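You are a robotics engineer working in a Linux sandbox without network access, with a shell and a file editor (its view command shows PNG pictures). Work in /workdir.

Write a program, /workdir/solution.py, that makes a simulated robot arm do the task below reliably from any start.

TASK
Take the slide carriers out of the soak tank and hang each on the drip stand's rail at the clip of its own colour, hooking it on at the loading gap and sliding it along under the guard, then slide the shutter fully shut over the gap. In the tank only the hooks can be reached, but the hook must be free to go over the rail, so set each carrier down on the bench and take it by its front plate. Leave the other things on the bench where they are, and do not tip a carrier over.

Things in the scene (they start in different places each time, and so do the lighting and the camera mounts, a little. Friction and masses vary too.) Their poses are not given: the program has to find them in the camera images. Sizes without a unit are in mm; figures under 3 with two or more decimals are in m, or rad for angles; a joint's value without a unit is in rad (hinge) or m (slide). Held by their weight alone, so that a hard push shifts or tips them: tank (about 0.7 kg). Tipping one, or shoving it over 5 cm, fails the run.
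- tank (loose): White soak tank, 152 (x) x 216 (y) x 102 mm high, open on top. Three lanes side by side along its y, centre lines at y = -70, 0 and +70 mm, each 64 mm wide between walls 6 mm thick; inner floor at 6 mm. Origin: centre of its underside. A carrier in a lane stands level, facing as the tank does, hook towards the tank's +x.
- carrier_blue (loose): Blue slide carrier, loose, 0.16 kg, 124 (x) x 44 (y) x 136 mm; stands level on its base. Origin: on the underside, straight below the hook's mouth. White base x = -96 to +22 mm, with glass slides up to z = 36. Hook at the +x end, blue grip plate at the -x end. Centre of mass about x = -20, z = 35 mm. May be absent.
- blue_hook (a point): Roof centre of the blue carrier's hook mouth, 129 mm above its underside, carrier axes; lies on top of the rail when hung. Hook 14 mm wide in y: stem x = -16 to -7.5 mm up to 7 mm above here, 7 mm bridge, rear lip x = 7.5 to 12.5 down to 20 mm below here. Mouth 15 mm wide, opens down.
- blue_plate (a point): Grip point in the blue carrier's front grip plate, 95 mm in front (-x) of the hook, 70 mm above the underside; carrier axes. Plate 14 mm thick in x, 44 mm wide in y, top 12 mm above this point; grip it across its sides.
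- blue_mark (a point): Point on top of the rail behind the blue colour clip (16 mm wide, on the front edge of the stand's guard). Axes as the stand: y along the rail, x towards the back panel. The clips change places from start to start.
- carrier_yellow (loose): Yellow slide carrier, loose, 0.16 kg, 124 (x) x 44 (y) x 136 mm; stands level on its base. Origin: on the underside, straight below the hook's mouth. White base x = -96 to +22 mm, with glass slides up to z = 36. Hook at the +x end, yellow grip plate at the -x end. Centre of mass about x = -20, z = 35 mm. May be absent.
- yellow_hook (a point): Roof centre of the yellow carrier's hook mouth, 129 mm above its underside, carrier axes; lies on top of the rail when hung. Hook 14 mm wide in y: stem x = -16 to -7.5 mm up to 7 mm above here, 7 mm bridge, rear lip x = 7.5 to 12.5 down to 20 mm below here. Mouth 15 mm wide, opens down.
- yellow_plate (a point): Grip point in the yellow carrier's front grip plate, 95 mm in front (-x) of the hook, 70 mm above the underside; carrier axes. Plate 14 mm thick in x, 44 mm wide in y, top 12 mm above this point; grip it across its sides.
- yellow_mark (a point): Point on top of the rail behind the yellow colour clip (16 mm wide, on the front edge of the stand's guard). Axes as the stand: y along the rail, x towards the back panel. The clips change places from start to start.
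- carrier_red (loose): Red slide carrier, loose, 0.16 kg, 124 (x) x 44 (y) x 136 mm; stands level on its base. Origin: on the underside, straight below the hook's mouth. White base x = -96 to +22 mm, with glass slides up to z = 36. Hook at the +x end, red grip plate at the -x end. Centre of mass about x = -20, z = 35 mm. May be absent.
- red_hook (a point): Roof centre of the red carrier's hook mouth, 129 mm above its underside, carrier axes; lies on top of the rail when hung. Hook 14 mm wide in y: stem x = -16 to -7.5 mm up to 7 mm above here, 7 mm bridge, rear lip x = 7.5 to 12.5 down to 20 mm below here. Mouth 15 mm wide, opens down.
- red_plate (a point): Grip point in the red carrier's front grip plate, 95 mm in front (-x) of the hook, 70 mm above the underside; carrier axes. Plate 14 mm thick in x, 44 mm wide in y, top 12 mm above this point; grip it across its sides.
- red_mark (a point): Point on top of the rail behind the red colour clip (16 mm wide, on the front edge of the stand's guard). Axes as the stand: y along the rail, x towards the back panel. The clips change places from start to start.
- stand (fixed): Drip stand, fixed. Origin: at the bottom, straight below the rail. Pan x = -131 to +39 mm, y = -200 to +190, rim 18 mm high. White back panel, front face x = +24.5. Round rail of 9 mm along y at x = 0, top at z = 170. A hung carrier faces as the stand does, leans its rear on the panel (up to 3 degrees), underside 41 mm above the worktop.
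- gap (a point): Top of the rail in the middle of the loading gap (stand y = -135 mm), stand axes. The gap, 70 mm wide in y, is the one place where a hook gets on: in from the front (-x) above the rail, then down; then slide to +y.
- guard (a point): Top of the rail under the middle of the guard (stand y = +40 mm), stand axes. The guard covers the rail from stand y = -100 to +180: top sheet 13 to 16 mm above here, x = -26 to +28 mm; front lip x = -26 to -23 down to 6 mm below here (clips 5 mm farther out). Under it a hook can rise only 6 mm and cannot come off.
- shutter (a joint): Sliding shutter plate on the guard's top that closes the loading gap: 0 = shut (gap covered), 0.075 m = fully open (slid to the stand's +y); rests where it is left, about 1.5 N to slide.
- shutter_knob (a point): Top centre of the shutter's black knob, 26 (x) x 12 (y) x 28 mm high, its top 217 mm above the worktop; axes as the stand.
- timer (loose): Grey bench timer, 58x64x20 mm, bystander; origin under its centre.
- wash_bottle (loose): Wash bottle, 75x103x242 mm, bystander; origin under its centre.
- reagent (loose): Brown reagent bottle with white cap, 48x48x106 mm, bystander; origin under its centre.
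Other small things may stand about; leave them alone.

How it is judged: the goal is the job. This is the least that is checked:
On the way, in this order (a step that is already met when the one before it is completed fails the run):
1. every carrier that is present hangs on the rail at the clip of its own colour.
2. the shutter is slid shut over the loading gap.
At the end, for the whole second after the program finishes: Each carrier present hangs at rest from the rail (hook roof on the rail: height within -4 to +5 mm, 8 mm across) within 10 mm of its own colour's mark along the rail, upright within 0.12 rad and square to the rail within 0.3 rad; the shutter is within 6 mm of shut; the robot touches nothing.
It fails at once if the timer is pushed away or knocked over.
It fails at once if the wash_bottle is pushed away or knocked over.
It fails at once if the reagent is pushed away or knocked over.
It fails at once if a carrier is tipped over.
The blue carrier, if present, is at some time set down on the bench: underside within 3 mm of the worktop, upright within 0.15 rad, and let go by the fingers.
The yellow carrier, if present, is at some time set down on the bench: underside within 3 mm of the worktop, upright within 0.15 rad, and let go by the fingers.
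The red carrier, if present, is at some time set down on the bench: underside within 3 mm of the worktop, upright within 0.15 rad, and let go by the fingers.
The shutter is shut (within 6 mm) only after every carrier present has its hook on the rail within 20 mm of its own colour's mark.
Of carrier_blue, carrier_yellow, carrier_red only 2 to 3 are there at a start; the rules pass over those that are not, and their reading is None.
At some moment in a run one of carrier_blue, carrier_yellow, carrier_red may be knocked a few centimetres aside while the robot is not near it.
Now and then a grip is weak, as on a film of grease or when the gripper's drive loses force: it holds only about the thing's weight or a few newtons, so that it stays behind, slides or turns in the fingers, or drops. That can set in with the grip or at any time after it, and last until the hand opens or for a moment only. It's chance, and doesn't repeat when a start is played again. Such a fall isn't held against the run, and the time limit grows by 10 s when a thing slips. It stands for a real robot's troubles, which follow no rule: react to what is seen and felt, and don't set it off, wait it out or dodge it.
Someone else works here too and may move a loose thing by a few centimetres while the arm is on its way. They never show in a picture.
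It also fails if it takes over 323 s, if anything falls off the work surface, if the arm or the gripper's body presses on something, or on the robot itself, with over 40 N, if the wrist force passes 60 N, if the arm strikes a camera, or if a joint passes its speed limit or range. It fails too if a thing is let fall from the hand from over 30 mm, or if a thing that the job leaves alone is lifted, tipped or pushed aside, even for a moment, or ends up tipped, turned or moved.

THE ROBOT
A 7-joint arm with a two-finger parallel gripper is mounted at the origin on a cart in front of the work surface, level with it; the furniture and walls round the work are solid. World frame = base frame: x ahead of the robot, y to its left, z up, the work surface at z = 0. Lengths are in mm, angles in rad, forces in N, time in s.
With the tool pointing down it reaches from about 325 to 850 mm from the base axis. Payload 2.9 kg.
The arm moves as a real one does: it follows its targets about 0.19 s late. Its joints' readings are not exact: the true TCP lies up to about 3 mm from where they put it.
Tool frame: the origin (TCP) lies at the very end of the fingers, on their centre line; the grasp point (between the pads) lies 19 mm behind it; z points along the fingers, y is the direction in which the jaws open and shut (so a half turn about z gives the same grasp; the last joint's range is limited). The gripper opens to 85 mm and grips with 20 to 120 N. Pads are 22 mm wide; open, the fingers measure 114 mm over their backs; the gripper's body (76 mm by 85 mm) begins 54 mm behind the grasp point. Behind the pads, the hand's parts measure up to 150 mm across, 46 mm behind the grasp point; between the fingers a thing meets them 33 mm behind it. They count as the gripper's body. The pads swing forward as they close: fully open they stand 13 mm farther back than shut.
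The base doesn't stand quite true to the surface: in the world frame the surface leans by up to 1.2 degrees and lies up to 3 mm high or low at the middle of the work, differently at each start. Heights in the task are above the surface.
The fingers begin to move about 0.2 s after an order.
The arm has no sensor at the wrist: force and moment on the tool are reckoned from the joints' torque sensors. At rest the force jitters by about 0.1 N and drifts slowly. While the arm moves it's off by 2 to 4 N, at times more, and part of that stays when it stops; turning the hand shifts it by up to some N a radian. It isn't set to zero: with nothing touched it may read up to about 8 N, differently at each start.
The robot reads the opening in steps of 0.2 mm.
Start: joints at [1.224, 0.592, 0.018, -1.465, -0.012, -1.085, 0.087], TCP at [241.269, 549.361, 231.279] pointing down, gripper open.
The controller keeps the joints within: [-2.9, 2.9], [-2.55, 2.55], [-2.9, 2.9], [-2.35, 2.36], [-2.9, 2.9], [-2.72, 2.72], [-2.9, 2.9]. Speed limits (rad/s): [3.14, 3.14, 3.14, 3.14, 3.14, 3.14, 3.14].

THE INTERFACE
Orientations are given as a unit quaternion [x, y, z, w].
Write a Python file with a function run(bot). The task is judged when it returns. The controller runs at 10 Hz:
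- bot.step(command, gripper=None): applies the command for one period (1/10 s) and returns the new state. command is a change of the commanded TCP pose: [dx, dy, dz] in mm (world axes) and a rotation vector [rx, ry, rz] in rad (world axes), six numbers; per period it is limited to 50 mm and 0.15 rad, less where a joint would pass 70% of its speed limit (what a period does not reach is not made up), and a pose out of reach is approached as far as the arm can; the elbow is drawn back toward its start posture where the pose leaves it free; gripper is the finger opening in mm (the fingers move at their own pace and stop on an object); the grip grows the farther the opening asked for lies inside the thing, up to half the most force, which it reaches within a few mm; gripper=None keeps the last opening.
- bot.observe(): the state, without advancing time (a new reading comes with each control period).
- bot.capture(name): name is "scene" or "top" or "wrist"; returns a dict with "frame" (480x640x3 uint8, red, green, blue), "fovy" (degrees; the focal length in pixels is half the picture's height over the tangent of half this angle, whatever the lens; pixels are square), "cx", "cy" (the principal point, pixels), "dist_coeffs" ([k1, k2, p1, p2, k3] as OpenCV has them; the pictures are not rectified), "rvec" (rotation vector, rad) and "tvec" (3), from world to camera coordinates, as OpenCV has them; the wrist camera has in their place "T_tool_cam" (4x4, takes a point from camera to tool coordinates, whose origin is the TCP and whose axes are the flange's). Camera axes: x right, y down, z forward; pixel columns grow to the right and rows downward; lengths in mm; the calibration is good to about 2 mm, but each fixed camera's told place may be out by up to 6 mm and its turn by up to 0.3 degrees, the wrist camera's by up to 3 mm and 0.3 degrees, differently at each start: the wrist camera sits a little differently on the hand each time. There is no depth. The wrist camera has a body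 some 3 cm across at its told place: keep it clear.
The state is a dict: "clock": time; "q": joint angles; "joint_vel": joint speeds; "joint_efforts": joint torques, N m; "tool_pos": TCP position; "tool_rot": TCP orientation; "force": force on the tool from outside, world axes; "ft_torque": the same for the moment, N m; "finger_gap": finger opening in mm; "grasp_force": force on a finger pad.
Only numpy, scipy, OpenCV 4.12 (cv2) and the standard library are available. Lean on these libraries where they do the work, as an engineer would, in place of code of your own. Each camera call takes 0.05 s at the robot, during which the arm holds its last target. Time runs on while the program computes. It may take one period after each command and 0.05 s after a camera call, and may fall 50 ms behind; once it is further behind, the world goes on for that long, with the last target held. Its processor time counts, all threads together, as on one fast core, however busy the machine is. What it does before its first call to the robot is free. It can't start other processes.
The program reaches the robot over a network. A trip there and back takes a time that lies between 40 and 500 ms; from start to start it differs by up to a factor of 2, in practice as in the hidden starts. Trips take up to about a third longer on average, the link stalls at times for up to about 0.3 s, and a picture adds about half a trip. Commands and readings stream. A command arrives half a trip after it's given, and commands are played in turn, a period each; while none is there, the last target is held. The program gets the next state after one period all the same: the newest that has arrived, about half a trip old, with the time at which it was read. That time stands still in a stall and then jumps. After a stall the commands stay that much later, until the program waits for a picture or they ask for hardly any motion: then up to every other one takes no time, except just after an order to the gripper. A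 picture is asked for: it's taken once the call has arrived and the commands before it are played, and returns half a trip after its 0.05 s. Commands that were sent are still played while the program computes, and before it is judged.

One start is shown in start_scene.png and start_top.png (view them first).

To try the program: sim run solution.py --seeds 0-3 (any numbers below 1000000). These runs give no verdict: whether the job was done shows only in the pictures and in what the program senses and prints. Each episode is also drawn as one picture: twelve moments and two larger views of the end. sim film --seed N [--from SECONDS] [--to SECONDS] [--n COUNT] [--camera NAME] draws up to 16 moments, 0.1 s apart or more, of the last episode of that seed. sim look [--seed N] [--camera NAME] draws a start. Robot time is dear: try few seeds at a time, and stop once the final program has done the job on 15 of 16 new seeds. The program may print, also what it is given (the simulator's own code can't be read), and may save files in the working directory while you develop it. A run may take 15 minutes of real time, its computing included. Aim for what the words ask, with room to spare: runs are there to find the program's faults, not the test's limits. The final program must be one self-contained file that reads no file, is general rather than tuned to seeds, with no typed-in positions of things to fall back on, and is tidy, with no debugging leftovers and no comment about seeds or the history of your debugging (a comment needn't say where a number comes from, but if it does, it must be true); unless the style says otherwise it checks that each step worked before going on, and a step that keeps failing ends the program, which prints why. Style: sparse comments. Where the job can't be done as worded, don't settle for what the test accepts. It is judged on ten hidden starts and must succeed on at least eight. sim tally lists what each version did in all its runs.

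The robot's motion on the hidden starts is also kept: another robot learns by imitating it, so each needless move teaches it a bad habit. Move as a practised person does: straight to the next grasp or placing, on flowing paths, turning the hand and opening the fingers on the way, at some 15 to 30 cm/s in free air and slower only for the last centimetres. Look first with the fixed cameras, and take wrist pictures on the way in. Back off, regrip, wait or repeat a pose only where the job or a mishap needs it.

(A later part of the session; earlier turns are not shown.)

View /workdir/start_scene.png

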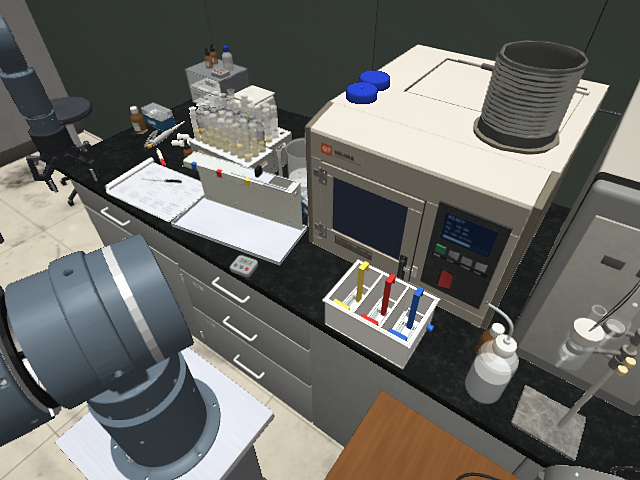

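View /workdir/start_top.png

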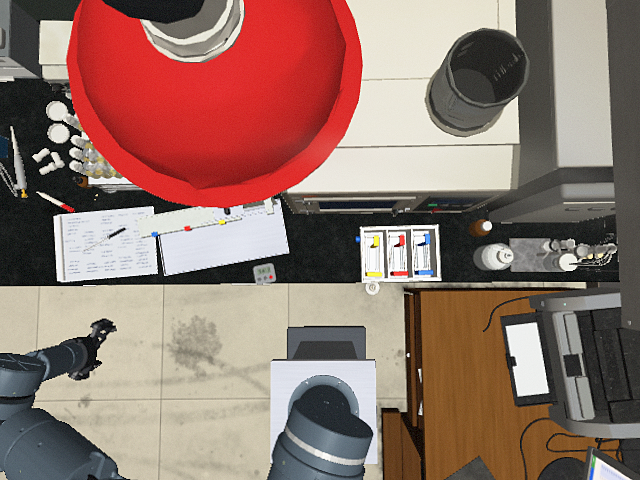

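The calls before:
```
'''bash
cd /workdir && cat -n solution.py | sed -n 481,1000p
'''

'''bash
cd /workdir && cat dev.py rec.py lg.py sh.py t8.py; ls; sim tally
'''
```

```text
   481	    for i, (_, speed, radius) in enumerate(legs[:-1], 1):
   482	        back, ahead = points[-1] - nodes[i], nodes[i + 1] - nodes[i]
   483	        r = min(radius, np.linalg.norm(back), 0.6 * np.linalg.norm(ahead))
   484	        a, b = nodes[i] + r * unit(back), nodes[i] + r * unit(ahead)
   485	        add(along(points[-1], a, 1), speed)
   486	        u = np.linspace(0, 1, int(2 * r) + 3)[:, None]
   487	        bend = max(np.linalg.norm(unit(back) + unit(ahead)), 1e-3)
   488	        add((1 - u) ** 2 * a + 2 * u * (1 - u) * nodes[i] + u ** 2 * b,
   489	            min(max(speed, legs[i][1]), np.sqrt(2 * ACCEL * max(r, 1) / bend)))
   490	    add([*along(points[-1], nodes[-1], 1), nodes[-1]], legs[-1][1])
   491	    points, v = np.array(points), np.array(limits)
   492	    ds = np.linalg.norm(np.diff(points, axis=0), axis=1) + 1e-9
   493	    v[-1] = 0
   494	    for i in range(len(ds)):
   495	        v[i + 1] = min(v[i + 1], np.sqrt(v[i] ** 2 + 2 * ACCEL * ds[i]))
   496	    for i in reversed(range(len(ds))):
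   497	        v[i] = min(v[i], np.sqrt(v[i + 1] ** 2 + 2 * ACCEL * ds[i]))
   498	    t = np.r_[0, np.cumsum(2 * ds / (v[1:] + v[:-1]))]
   499	    times = np.linspace(0, t[-1], int(np.ceil(t[-1] / PERIOD)) + 1)
   500	    path = np.array([np.interp(times, t, column) for column in points.T]).T
   501	    path = np.pad(path, ((0, 2), (0, 0)), "edge")
   502	    path = 0.25 * path[:-2] + 0.5 * path[1:-1] + 0.25 * path[2:]
   503	    return [pose(p[:3], p[3:] / TURN_ARM) @ pose(-start[:3, 3]) @ start for p in path]
   504	
   505	
   506	class Arm:
   507	    def __init__(self, bot):
   508	        self.bot, self.state = bot, bot.observe()
   509	        self.target = pose(START_TCP, (0, 0, yaw_of(self.tool) + np.pi)) @ pose(turn=(np.pi, 0, 0))
   510	        self.rest_force, self.mount, self.holding, self.way_out = self.state["force"], np.eye(4), None, []
   511	
   512	    @property
   513	    def tool(self):
   514	        return pose(self.state["tool_pos"], Rot.from_quat(self.state["tool_rot"]).as_rotvec())
   515	
   516	    @property
   517	    def push(self):
   518	        return self.state["force"] - self.rest_force
   519	
   520	    @property
   521	    def emptied(self):
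   522	        return self.holding is not None and self.state["finger_gap"] < self.holding.width - 5
   523	
   524	    @property
   525	    def firm(self):
   526	        return self.state["grasp_force"] > 25
   527	
   528	    def send(self, T, opening=None):
   529	        self.state = self.bot.step(np.r_[T[:3, 3] - self.target[:3, 3], turn_of(T @ inv(self.target))], opening)
   530	        self.target = T
   531	
   532	    def hold(self, periods, opening=None):
   533	        for _ in range(periods):
   534	            self.send(self.target, opening)
   535	
   536	    def move(self, *legs, opening=None):
   537	        """Follow the legs, watching force and grip; the fingers take `opening` once clear of the start."""
   538	        start, path = self.target[:3, 3], plan(self.target, [*self.way_out, *legs])
   539	        self.way_out = []
   540	        for i, T in enumerate(path):
   541	            heading = unit(T[:3, 3] - self.target[:3, 3])
   542	            clear = np.linalg.norm(T[:3, 3] - start) > 90 or i == len(path) - 1
   543	            self.send(T, opening if clear else None)
   544	            if np.linalg.norm(self.push - max(0, self.push @ heading) * heading) > FORCE_LIMIT:
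   545	                self.give_way()
   546	                raise Mishap("the hand met an obstacle")
   547	            if self.emptied:
   548	                raise Mishap("it slipped out of the fingers")
   549	
   550	    def give_way(self):
   551	        """Take the target back to where the hand was stopped."""
   552	        goal = self.tool[:3, 3] + 1.5 * unit(self.push)
   553	        while (distance := np.linalg.norm(goal - self.target[:3, 3])) > 0.01:
   554	            self.send(pose((goal - self.target[:3, 3]) * min(1, 35 / distance)) @ self.target)
   555	
   556	    def look(self, free=True):
   557	        """A wrist picture once the arm has caught up; `free` says that the hand touches nothing."""
   558	        self.hold(3)
   559	        shot = self.bot.capture("wrist")
   560	        self.state = self.bot.observe()
   561	        if self.emptied:
   562	            raise Mishap("it slipped out of the fingers")
   563	        if free:
   564	            self.rest_force = self.state["force"]
   565	        q, speed = np.asarray(self.state["q"]), np.asarray(self.state["joint_vel"])
   566	        tool = flange_of(q - PICTURE_AGE * speed) @ inv(flange_of(q)) @ self.tool
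   567	        return View(shot, self.mount, tool, self.state["finger_gap"])
   568	
   569	    def close(self, grip):
   570	        """Grip; the hand rises a little as the pads swing forward."""
   571	        self.holding, start = grip, self.target
   572	        for i in range(20):
   573	            self.send(backed(start, 0.6 * (i > 1)), grip.width - 14)
   574	            if self.firm or self.emptied:
   575	                break
   576	        if abs(self.state["finger_gap"] - grip.width) > 4 or not self.firm:
   577	            self.release(grip.opening)
   578	            raise Mishap("the fingers got no firm grip", lost=False)
   579	
   580	    def release(self, opening, back_off=0):
   581	        """Open the fingers; the next move begins by drawing them back by `back_off`."""
   582	        self.holding = None
   583	        self.hold(4, opening)
   584	        if back_off:
   585	            self.way_out = [(backed(self.target, back_off), 200, back_off / 2)]
   586	
   587	
   588	# ---------------------------------------------------------------- the job
   589	
   590	class Job:
   591	    def __init__(self, bot):
   592	        self.bot = bot
   593	        fixed = {name: View(bot.capture(name)) for name in ("scene", "top")}
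   594	        self.stand, self.clips = find_stand(*fixed.values())
   595	        found = {c: find_in_tank(*fixed.values(), c) for c in COLOURS}
   596	        found = {c: T for c, T in found.items() if T is not None}
   597	        if len(found) < 2:
   598	            raise Failure("fewer than two carriers are in the pictures")
   599	        nearest = max(found.values(), key=lambda T: T[1, 3])
   600	        spot = find_free_spot(fixed["top"], nearest[:3, 3], apply(self.stand, (-60, GAP_Y, 0)))
   601	        self.arm = Arm(bot)
   602	        self.measure_stand()
   603	        self.mounts = {name: self.align(view) for name, view in fixed.items()}
   604	        self.spot = self.levelled(pose(spot), 0)
   605	        self.at = {c: self.levelled(T, FLOOR_Z) for c, T in found.items()}
   606	        self.hung, self.side = {}, 0.0
   607	        NOTE("spot", self.spot)
   608	
   609	    def levelled(self, T, z):
   610	        """T set upright at height z above the worktop, which is the stand's base plane."""
   611	        local = inv(self.stand) @ T
   612	        return self.stand @ pose((*local[:2, 3], z), (0, 0, yaw_of(local)))
   613	
   614	    def on_rail(self, y, dx, dz):
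   615	        return self.stand @ pose((dx, y, HUNG_Z + dz))
   616	
   617	    def hook_of(self, T):
   618	        """Where a carrier's hook is: across, along and above the rail."""
   619	        return apply(inv(self.on_rail(0, 0, 0)) @ T, ROOF) - ROOF
   620	
   621	    def note_hung(self, c, y):
   622	        self.hung[c], self.at[c] = y, hung_at(self.stand, y)
   623	
   624	    # ------------------------------------------------------------ looking
   625	
   626	    def measure_stand(self):
   627	        """Two wrist pictures, taken in passing, give the rail's line whatever the camera's twist."""
   628	        views = []
   629	        for y in (110, -90):
   630	            self.arm.move((self.stand @ hand_pose((-165, y, 270), 0.44), FAST, 0))
   631	            views.append(self.arm.look())
   632	        found, self.clips = fit_stand(views, self.stand, self.clips, 24, GUARD_ENDS, twist=0.004)
   633	        if found.share < 0.6:
   634	            raise Failure("the stand does not match the wrist pictures")
   635	        self.stand, self.arm.mount = found.pose, views[0].mount
   636	        NOTE("stand", self.stand, found.agree, found.share, self.clips, np.degrees(turn_of(self.arm.mount)))
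   637	
   638	    def align(self, view):
   639	        """The correction that makes a fixed camera agree with the wrist camera about the stand."""
   640	        seen = fit([view], stand_model(self.clips), self.stand, [5, 5, 3, 0, 0, 0], (6, 3), (0, 0, 0)).pose
   641	        return view.told @ seen @ inv(self.stand) @ inv(view.told)
   642	
   643	    def fixed_view(self, name):
   644	        return View(self.bot.capture(name), self.mounts[name])
   645	
   646	    def sight(self, view, c):
   647	        """The carrier's pose, near where it is expected."""
   648	        expected = self.at[c]
   649	        if c in self.hung:
   650	            found = find_hung(view, c, self.stand)
   651	        else:
   652	            poses = guesses(view, c, expected, [0], [(0, 0, a) for a in np.arange(-0.4, 0.41, 0.1)], expected, 70)
   653	            found = best_fit([view], c, poses, carrier_model(c), [8, 8, 0, 0, 0, .1], (-30, 0, 110))
   654	        NOTE("sight", None if found.pose is None else inv(expected) @ found.pose, c, found.agree, found.share)
   655	        if found.agree < 25 or found.share < 0.5:
   656	            raise Mishap("it is not where it was")
   657	        return found.pose
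   658	
   659	    def in_hand(self, view, c, held):
   660	        """The held carrier's pose in the tool's frame, and whether it has slipped from `held`."""
   661	        grip, expected = self.arm.holding, view.tool @ held
   662	        model, spread = carrier_model(c, base=grip.width == HOOK_GRIP.width), [4, 2, 4, .005, .05, .015]
   663	        found = fit([view], model, expected, spread, (10, 5, 3), grip.point)
   664	        if found.share < 0.65:
   665	            poses = np.array([expected @ pose((dx, 0, dz)) @ turned((0, a, 0), grip.point) for dx in range(-12, 13, 3)
   666	                              for dz in range(-30, 7, 3) for a in np.arange(-0.3, 1.3, 0.05)])
   667	            found = max(found, best_fit([view], c, poses, model, spread, grip.point, 6), key=lambda f: f.agree)
   668	        now = inv(view.tool) @ found.pose
   669	        ends = np.array([(-95, 0, 0), (0, 0, 129)])
   670	        slip = np.linalg.norm((apply(inv(held) @ now, ends) - ends)[:, ::2], axis=1).max()
   671	        NOTE("hand", inv(held) @ now, c, found.agree, found.share, slip, self.arm.push, self.arm.state["grasp_force"])
   672	        return (now, slip > grip.play) if found.agree >= 25 else (held, True)
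   673	
   674	    def find_again(self, c):
   675	        """Look down on the place where a carrier was lost and find out how it stands."""
   676	        arm, (x, y) = self.arm, self.at[c][:2, 3]
   677	        arm.move((hand_pose((np.clip(x - 130, 375, 420), y, 300), 0.26), FAST, 0), opening=85)
   678	        views = [arm.look(), self.fixed_view("scene")]
   679	        turns = [(0, 0, a) for a in np.arange(-1.6, 1.6, 0.13) - yaw_of(self.stand)]
   680	        poses = guesses(views[0], c, self.stand, [3, HUNG_Z, TANK_TOP], turns, self.at[c], 240)
   681	        found = best_fit(views, c, poses, carrier_model(c), [8, 8, 15, .2, .2, .1], (-30, 0, 110), 8)
   682	        NOTE("again", None if found.pose is None else inv(self.stand) @ found.pose, c, found.agree, found.share)
   683	        if found.share < 0.35 or found.pose[2, 2] < 0.8:
   684	            raise Failure(f"the {c} carrier is not to be seen standing upright")
   685	        self.hung.pop(c, None)
   686	        self.at[c], local = found.pose, inv(self.stand) @ found.pose
   687	        if self.is_hooked(found.pose):
   688	            self.note_hung(c, self.hook_of(found.pose)[1])
   689	        elif local[2, 2] > 0.998 and local[2, 3] < 15:
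   690	            self.at[c] = self.levelled(found.pose, FLOOR_Z * (self.in_tank(found.pose) or self.in_pan(found.pose)))
   691	
   692	    def check_rail(self):
   693	        """See from above whether the hung carriers have stayed where they were."""
   694	        view = self.fixed_view("top")
   695	        for c, y in self.hung.items():
   696	            found = find_hung(view, c, self.stand)
   697	            NOTE("rail", None, c, self.hook_of(found.pose)[1] - y, found.agree, found.share)
   698	            if found.share > 0.4:
   699	                self.note_hung(c, self.hook_of(found.pose)[1])
   700	
   701	    def in_tank(self, T):
   702	        return T[1, 3] < self.spot[1, 3] - 110
   703	
   704	    def in_pan(self, T):
   705	        return (inv(self.stand) @ T)[1, 3] > -215
   706	
   707	    def is_hooked(self, T):
   708	        x, _, z = self.hook_of(T)
   709	        return abs(x) < 7 and -8 < z < 13
   710	
   711	    def plate_is_free(self, c):
   712	        T = self.at[c]
   713	        roomy = T[1, 3] > self.spot[1, 3] - 50 and abs(yaw_of(T)) < 0.6 and T[2, 2] > 0.99
   714	        return self.in_pan(T) or roomy and reachable(T @ self.hand(PLATE_GRIP), 8)
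   715	
   716	    # ------------------------------------------------------------ handling
   717	
   718	    def hand(self, grip):
   719	        return hand_pose(np.add(grip.point, (0, self.side, 0)), grip.tilt)
   720	
   721	    def reach_for(self, c, grip):
   722	        """Look at the carrier on the way in and bring the open fingers round it."""
   723	        arm = self.arm
   724	        while not reachable(self.at[c] @ self.hand(grip), 8) and grip.tilt > 0:
   725	            grip = grip._replace(tilt=grip.tilt - 0.04)
   726	        arm.move((backed(self.at[c] @ self.hand(grip), grip.approach), FAST, 0), opening=grip.opening)
   727	        self.at[c] = self.sight(arm.look(), c)
   728	        if grip.point == PLATE_GRIP.point and self.hung:
   729	            self.check_rail()
   730	        tool = self.at[c] @ self.hand(grip)
   731	        arm.move((backed(tool, grip.approach - 12), BRISK, 8), (tool, SLOW, 0))
   732	        return grip
   733	
   734	    def take(self, c, grip):
   735	        """Grip the carrier; returns its pose in the tool's frame."""
   736	        self.arm.close(self.reach_for(c, grip))
   737	        return inv(self.arm.tool) @ self.at[c]
   738	
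   739	    def bring_to_bench(self, c):
   740	        arm = self.arm
   741	        held = self.take(c, HOOK_GRIP)
   742	        source, hand = self.at[c], inv(held)
   743	        passed = any(source[1, 3] + 30 < T[1, 3] < self.spot[1, 3] for T in self.at.values())
   744	        height = 40 + max(FLOOR_Z + CARRIER_TOP if passed else TANK_TOP * self.in_tank(source), source[2, 3])
   745	        try:
   746	            arm.move((self.levelled(source, height) @ hand, 200, 35), (raised(self.spot, height) @ hand, FAST, 60),
   747	                     (raised(self.spot, 35) @ hand, 200, 0))
   748	            now, slipped = self.in_hand(arm.look(), c, held)
   749	            hand, margin = (inv(now), 3) if slipped else (hand, 0.7)
   750	            arm.move((raised(self.spot, 12) @ hand, BRISK, 5), (raised(self.spot, margin) @ hand, 45, 0))
   751	        finally:
   752	            self.at[c] = arm.tool @ held
   753	        arm.hold(1)
   754	        arm.release(PLATE_GRIP.opening)
   755	        self.at[c] = self.spot
   756	
   757	    def hang(self, c):
   758	        """Take the carrier by its plate, hook it on in the gap and slide it to its clip."""
   759	        arm = self.arm
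   760	        held, carried = self.take(c, PLATE_GRIP), False
   761	        _, y, z = (inv(self.stand) @ self.at[c])[:3, 3]
   762	        front = self.on_rail(y, -55, -15) if self.in_pan(self.at[c]) else self.on_rail(GAP_Y - 45, -55, 22)
   763	
   764	        def carry(*legs, free=True):
   765	            arm.move(*((T @ inv(held), speed, radius) for T, speed, radius in legs))
   766	            now, slipped = self.in_hand(arm.look(free), c, held)
   767	            if slipped:
   768	                return now, False
   769	            # The jaws centre and square the plate; its height and pitch are known best from the bench.
   770	            change, self.side = inv(held) @ now, apply(now, PLATE_GRIP.point)[1]
   771	            centred = pose((0, apply(change, PLATE_GRIP.point)[1], 0)) @ turned((0, 0, yaw_of(change)), PLATE_GRIP.point)
   772	            return held @ centred, arm.firm
   773	
   774	        try:
   775	            held, sound = carry((self.levelled(self.at[c], z + 18), BRISK, 0))
   776	            if sound:
   777	                carried = True
   778	                held, sound = carry((front, FAST, 30), (self.on_rail(GAP_Y, -38, 27), BRISK, 0))
   779	            if sound:
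   780	                EXPERIMENT(self, "gap", c, held, held)
   781	                held, sound = carry((self.on_rail(GAP_Y, -0.3, 27), SLOW, 4), (self.on_rail(GAP_Y, -0.3, 1.7), 45, 0), free=False)
   782	        except Mishap:
   783	            if arm.emptied:
   784	                self.at[c] = arm.tool @ held
   785	                raise
   786	            (held, _), sound = self.in_hand(arm.look(False), c, held), False
   787	        if not self.is_hooked(arm.tool @ held):
   788	            self.put_back(c, held, carried)
   789	            raise Mishap("it did not stay square in the fingers", lost=False)
   790	        _, y, z = self.hook_of(arm.tool @ held)
   791	        NOTE("seated", None, self.hook_of(arm.tool @ held), sound)
   792	        self.note_hung(c, self.hook_of(arm.target @ held)[1])
   793	        if not sound or z > 4.2 or np.linalg.norm(arm.push) > 6:
   794	            print(f"The {c} carrier is not held square on the rail; letting it hang and pushing it along.")
   795	            arm.release(PLATE_GRIP.width + 0.6)
   796	        self.held = held
   797	        self.slide(c, PLATE_GRIP)
   798	
   799	    def put_back(self, c, held, carried):
   800	        """Stand the held carrier down again; if it has turned in the fingers, the bench levels it."""
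   801	        arm, place = self.arm, self.spot if carried else self.at[c]
   802	        down = place @ hand_pose(apply(inv(held), (0, 0, -19)), arm.holding.tilt)
   803	        sunk = inv(place) @ down @ held
   804	        sink, legs = max(0, -apply(sunk, [(22, 0, 0), (-102, 0, 0)])[:, 2].min()), []
   805	        if carried:
   806	            x, y, z = (inv(self.stand) @ arm.target)[:3, 3]
   807	            top = max(z, HUNG_Z + 27 + (inv(place) @ down)[2, 3] if sink < 5 else 0)
   808	            touch = pose(place[:3, 0] * np.clip(120 * (turn_of(sunk)[1] - 0.45), 0, 30)) @ raised(down, sink)
   809	            legs = [(raised(arm.target, top - z), SLOW, 3),
   810	                    (self.stand @ pose((min(-165 - x, 0), 0, top - z + 10)) @ inv(self.stand) @ arm.target, BRISK, 10),
   811	                    (raised(touch, 35), 200, 20), (touch, SLOW, 3), (raised(down, 0.7 * sink + 2), 35, 10)]
   812	        try:
   813	            arm.move(*legs, (raised(down, 2), 35, 0))
   814	        finally:
   815	            self.at[c] = arm.tool @ inv(down) @ place
   816	        arm.release(PLATE_GRIP.opening)
   817	        self.at[c] = place
   818	
   819	    def slide(self, c, grip):
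   820	        """Slide the carrier between the fingers to its clip, or as near as its neighbours allow."""
   821	        arm, start, hand = self.arm, self.hung[c], self.arm.target
   822	        others = [y for o, y in self.hung.items() if o != c]
   823	        end = np.clip(self.clips[c], max([y + 76 for y in others if y < start], default=-np.inf),
   824	                      min([y - 76 for y in others if y > start], default=np.inf))
   825	        ease = np.clip((end - start) / 5, -12, 12)
   826	        arm.move(*((pose(self.stand[:3, 1] * (y - start)) @ hand, speed, 5)
   827	                   for y, speed in ((start + 3 * ease, 90), (end - ease, BRISK), (end, 50))))
   828	        self.note_hung(c, end)
   829	        arm.hold(2)
   830	        EXPERIMENT(self, "mark", c, self.held, self.held)
   831	        arm.release(grip.opening, 85)
   832	
   833	    def nudge(self, c):
   834	        """Push a hung carrier to its clip with the fingers just touching its plate."""
   835	        self.reach_for(c, RAIL_GRIP)
   836	        self.hung[c] = self.hook_of(self.at[c])[1]
   837	        self.arm.release(RAIL_GRIP.width + 0.6)
   838	        self.slide(c, RAIL_GRIP)
   839	
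   840	    def deliver(self, c):
   841	        if c in self.hung:
   842	            return self.nudge(c)
   843	        if not self.plate_is_free(c):
   844	            self.bring_to_bench(c)
   845	        self.hang(c)
   846	
   847	    def recover(self, c):
   848	        """Let go, draw back and look for the carrier."""
   849	        arm = self.arm
   850	        if arm.holding and not arm.emptied and c not in self.hung and (inv(self.stand) @ self.at[c])[2, 3] > 25:
   851	            raise Failure(f"the {c} carrier is caught in the air")
   852	        arm.release(max(arm.state["finger_gap"] + 12, HOOK_GRIP.opening), 70)
   853	        self.find_again(c)
   854	
   855	    def shut(self, knob):
   856	        """Push the knob home with the inside of one finger."""
   857	        arm, grip = self.arm, KNOB_GRIP
   858	
   859	        def pushing(y):
   860	            return self.stand @ pose((0, y - (grip.opening - grip.width) / 2, 0)) @ self.hand(grip)
   861	
   862	        try:
   863	            arm.move((backed(pushing(knob + 8), grip.approach), FAST, 20), (pushing(knob + 8), SLOW, 6),
   864	                     (pushing(min(knob, KNOB_SHUT_Y + 12)), 110, 5), (pushing(KNOB_SHUT_Y + 3), 20, 0), opening=grip.opening)
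   865	            arm.hold(2)
   866	            EXPERIMENT(self, "knob", None, None, None)
   867	        except Mishap as mishap:
   868	            print(f"Trouble with the shutter: {mishap}.")
   869	        arm.way_out = [(backed(pose(3 * self.stand[:3, 1]) @ arm.target, 50), BRISK, 20)]
   870	
   871	    def inspect(self):
   872	        """See where the carriers hang; returns where the shutter's knob is."""
   873	        self.arm.move((self.stand @ hand_pose((-130, 10, 265), 0.35), FAST, 0))
   874	        view = self.arm.look()
   875	        for c in list(self.hung):
   876	            try:
   877	                self.note_hung(c, self.hook_of(self.sight(view, c))[1])
   878	            except Mishap:
   879	                self.find_again(c)
   880	        knob = find_knob(view, self.stand)
   881	        NOTE("knob", None, knob, self.side, {c: y - self.clips[c] for c, y in self.hung.items()})
   882	        return knob
   883	
   884	    # ------------------------------------------------------------ the order of work
   885	
   886	    def persist(self, c):
   887	        for _ in range(TRIES):
   888	            try:
   889	                return self.deliver(c)
   890	            except Mishap as mishap:
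   891	                print(f"Trouble with the {c} carrier: {mishap}.")
   892	                if mishap.lost:
   893	                    self.recover(c)
   894	        raise Failure(f"the {c} carrier went wrong {TRIES} times")
   895	
   896	    def work(self):
   897	        order = sorted(self.at, key=self.clips.get, reverse=True)  # carriers cannot pass one another on the rail
   898	        for c in order:
   899	            self.persist(c)
   900	        for _ in range(TRIES + 1):
   901	            knob = self.inspect()
   902	            off = {c: self.hung.get(c, -np.inf) - self.clips[c] for c in order}
   903	            strays = [c for c in order if off[c] < -5.5] + [c for c in reversed(order) if off[c] > 5.5]
   904	            for c in strays:
   905	                print(f"The {c} carrier is not at its clip; putting that right.")
   906	                self.persist(c)
   907	            if not strays:
   908	                if knob < KNOB_SHUT_Y + 3.5:
   909	                    return
   910	                self.shut(knob)
   911	        raise Failure("the shutter does not shut" if not strays else "the carriers do not stay at their clips")
   912	
   913	
   914	def NOTE(*a):
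   915	    pass
   916	
   917	
   918	def EXPERIMENT(*a):
   919	    pass
   920	
   921	
   922	def run(bot):
   923	    try:
   924	        Job(bot).work()
   925	        print("All carriers hang at their clips and the shutter is shut.")
   926	    except (Failure, Mishap) as reason:
   927	        print(f"Stopped: {reason}.")
```

```text
import sys; sys.path.insert(0,'/workdir')
import numpy as np, solution as S
from rec import Rec
np.set_printoptions(precision=2,suppress=True,linewidth=170)
def fmt(a):
    if isinstance(a,dict): return {k:round(float(v),1) for k,v in a.items()}
    return round(float(a),2) if isinstance(a,(float,np.floating)) else a
def run(bot):
    bot=Rec(bot)
    def note(tag,T,*a): print(f"{bot.observe()['clock']:.1f} p{len(bot.pics)-1}",tag,*(() if T is None else (T[:3,3],np.degrees(S.turn_of(T)))),*map(fmt,a))
    S.NOTE=note
    try: S.run(bot)
    finally: bot.save()
import pickle,glob,numpy as np
class Rec:
    def __init__(s,bot): s.bot=bot; s.log=[]; s.pics=[]; s.notes=[]
    def step(s,c,gripper=None):
        st=s.bot.step(c,gripper); s.log.append((np.array(c),gripper,st)); return st
    def observe(s): return s.bot.observe()
    def capture(s,n):
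        c=s.bot.capture(n); s.pics.append((n,c,s.bot.observe(),len(s.log))); return c
    def save(s):
        k=len(glob.glob('/workdir/d/r_*.pkl')); pickle.dump(dict(log=s.log,pics=s.pics,notes=s.notes),open(f'/workdir/d/r_{k}.pkl','wb')); print('saved',k)
from t6 import *; import sys
o=pickle.load(open(f'd/r_{sys.argv[1]}.pkl','rb')); a,b=map(float,sys.argv[2:4]); P=np.array(START_TCP)
for c,g,s in o['log']:
    P=P+c[:3]
    if a<s['clock']<b: print(round(s['clock'],2),g,P,s['tool_pos']-P,s['force'],s['finger_gap'].__round__(1),round(s['grasp_force'],1),s['q'])
from ut import *; import sys
o=pickle.load(open(f'd/r_{sys.argv[1]}.pkl','rb')); idx=[int(a) for a in sys.argv[2:]] or range(len(o['pics']))
im=[o['pics'][i][1]['frame'].copy() for i in idx]
for i,m in zip(idx,im): cv2.putText(m,f"{i} t={o['pics'][i][2]['clock']:.1f}",(5,470),0,.7,(0,255,0),2)
w=3 if len(im)<=9 else 4 if len(im)<=16 else 6
while len(im)%w: im.append(im[0]*0)
m=np.vstack([np.hstack(im[i:i+w]) for i in range(0,len(im),w)]); save('a.png',cv2.resize(m,None,fx=3/w,fy=3/w,interpolation=cv2.INTER_AREA))
from t6 import *; import ut
def setup(k):
    o,V=load(k); St,cl=find_stand(*V[:2]); print(np.round(list(cl.values()),1)); f,cl=fit_stand(V[2:4],St,cl,24,GUARD_ENDS,.004); print(f.agree,f.share,f.pose[:3,3],np.degrees(turn_of(f.pose)),np.degrees(turn_of(V[2].mount)),np.round(list(cl.values()),1))
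    j=Job.__new__(Job); j.stand=f.pose;j.clips=cl;j.hung={}
    for v in V[4:]:
        if v.tool is not None: v.mount=V[2].mount
    return o,V,j
if __name__=='__main__':
  o,V,j=setup(2); print(j.clips)
  a=np.vstack([draw(v,stand_model(j.clips),j.stand,3)[60:620,300:1900] for v in V[2:4]])
  j.at={'blue':j.levelled(pose((534.4,9.6,0)),0)}
  p=guesses(V[12],'blue',j.at['blue'],[0],[(0,0,0)],j.at['blue'],70); T=best_fit([V[12]],'blue',p,carrier_model('blue'),[8,8,0,0,0,.1],(-30,0,110)).pose
  b=[draw(V[12],carrier_model('blue'),T,3)[:1100,700:1200]]
  o,V,j=setup(3); j.at={'yellow':j.levelled(pose((530,-35,0)),0)}; T=j.sight(V[12],'yellow')
  b+=[draw(V[12],carrier_model('yellow'),T,3)[:1100,700:1200]]
  T=V[15].tool@inv(T@hand_pose(PLATE_GRIP.point,PLATE_GRIP.tilt))@T
  b+=[draw(V[15],carrier_model('yellow'),T,3)[:1100,700:1200]]
  T=V[11].tool@inv(hand_pose(HOOK_GRIP.point,HOOK_GRIP.tilt))
  b+=[draw(V[11],carrier_model('yellow',base=True),T,3)[300:1400,700:1200]]
  ut.save('a.png',a); ut.save('b.png',np.hstack(b))
a.png
b.png
ba.py
cal.py
d
dev.py
devx.py
kin.py
lg.py
mot.py
pics
probe0.py
probe1.py
probe2.py
probe3.py
rec.py
sh.py
solution.py
start_scene.png
start_top.png
t1.py
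t10.py
t11.py
t2.py
t3.py
t4.py
t5.py
t6.py
t7.py
t8.py
t9.py
ut.py
vis.py
version 1, probe0.py: 1 runs, on seeds 0; peak wrist force 0 N, highest fall 0 mm, largest shift of a thing to be left alone 0 mm
version 2, probe1.py: 1 runs, on seeds 0; peak wrist force 3 N, highest fall 0 mm, largest shift of a thing to be left alone 0 mm
version 3, probe2.py: 1 runs, on seeds 0; peak wrist force 28 N, highest fall 0 mm, largest shift of a thing to be left alone 0 mm
version 4, dev.py: 3 runs, on seeds 1-2; peak wrist force 60 N, highest fall 3 mm, largest shift of a thing to be left alone 0 mm
version 5, devx.py: 2 runs, on seeds 3-4; peak wrist force 32 N, highest fall 0 mm, largest shift of a thing to be left alone 3 mm
version 6, probe3.py: 2 runs, on seeds 5-6; peak wrist force 2 N, highest fall 0 mm, largest shift of a thing to be left alone 0 mm
version 7, devx.py: 2 runs, on seeds 5-6; peak wrist force 63 N, highest fall 1 mm, largest shift of a thing to be left alone 1 mm
The program as it stands hasn't run.
```

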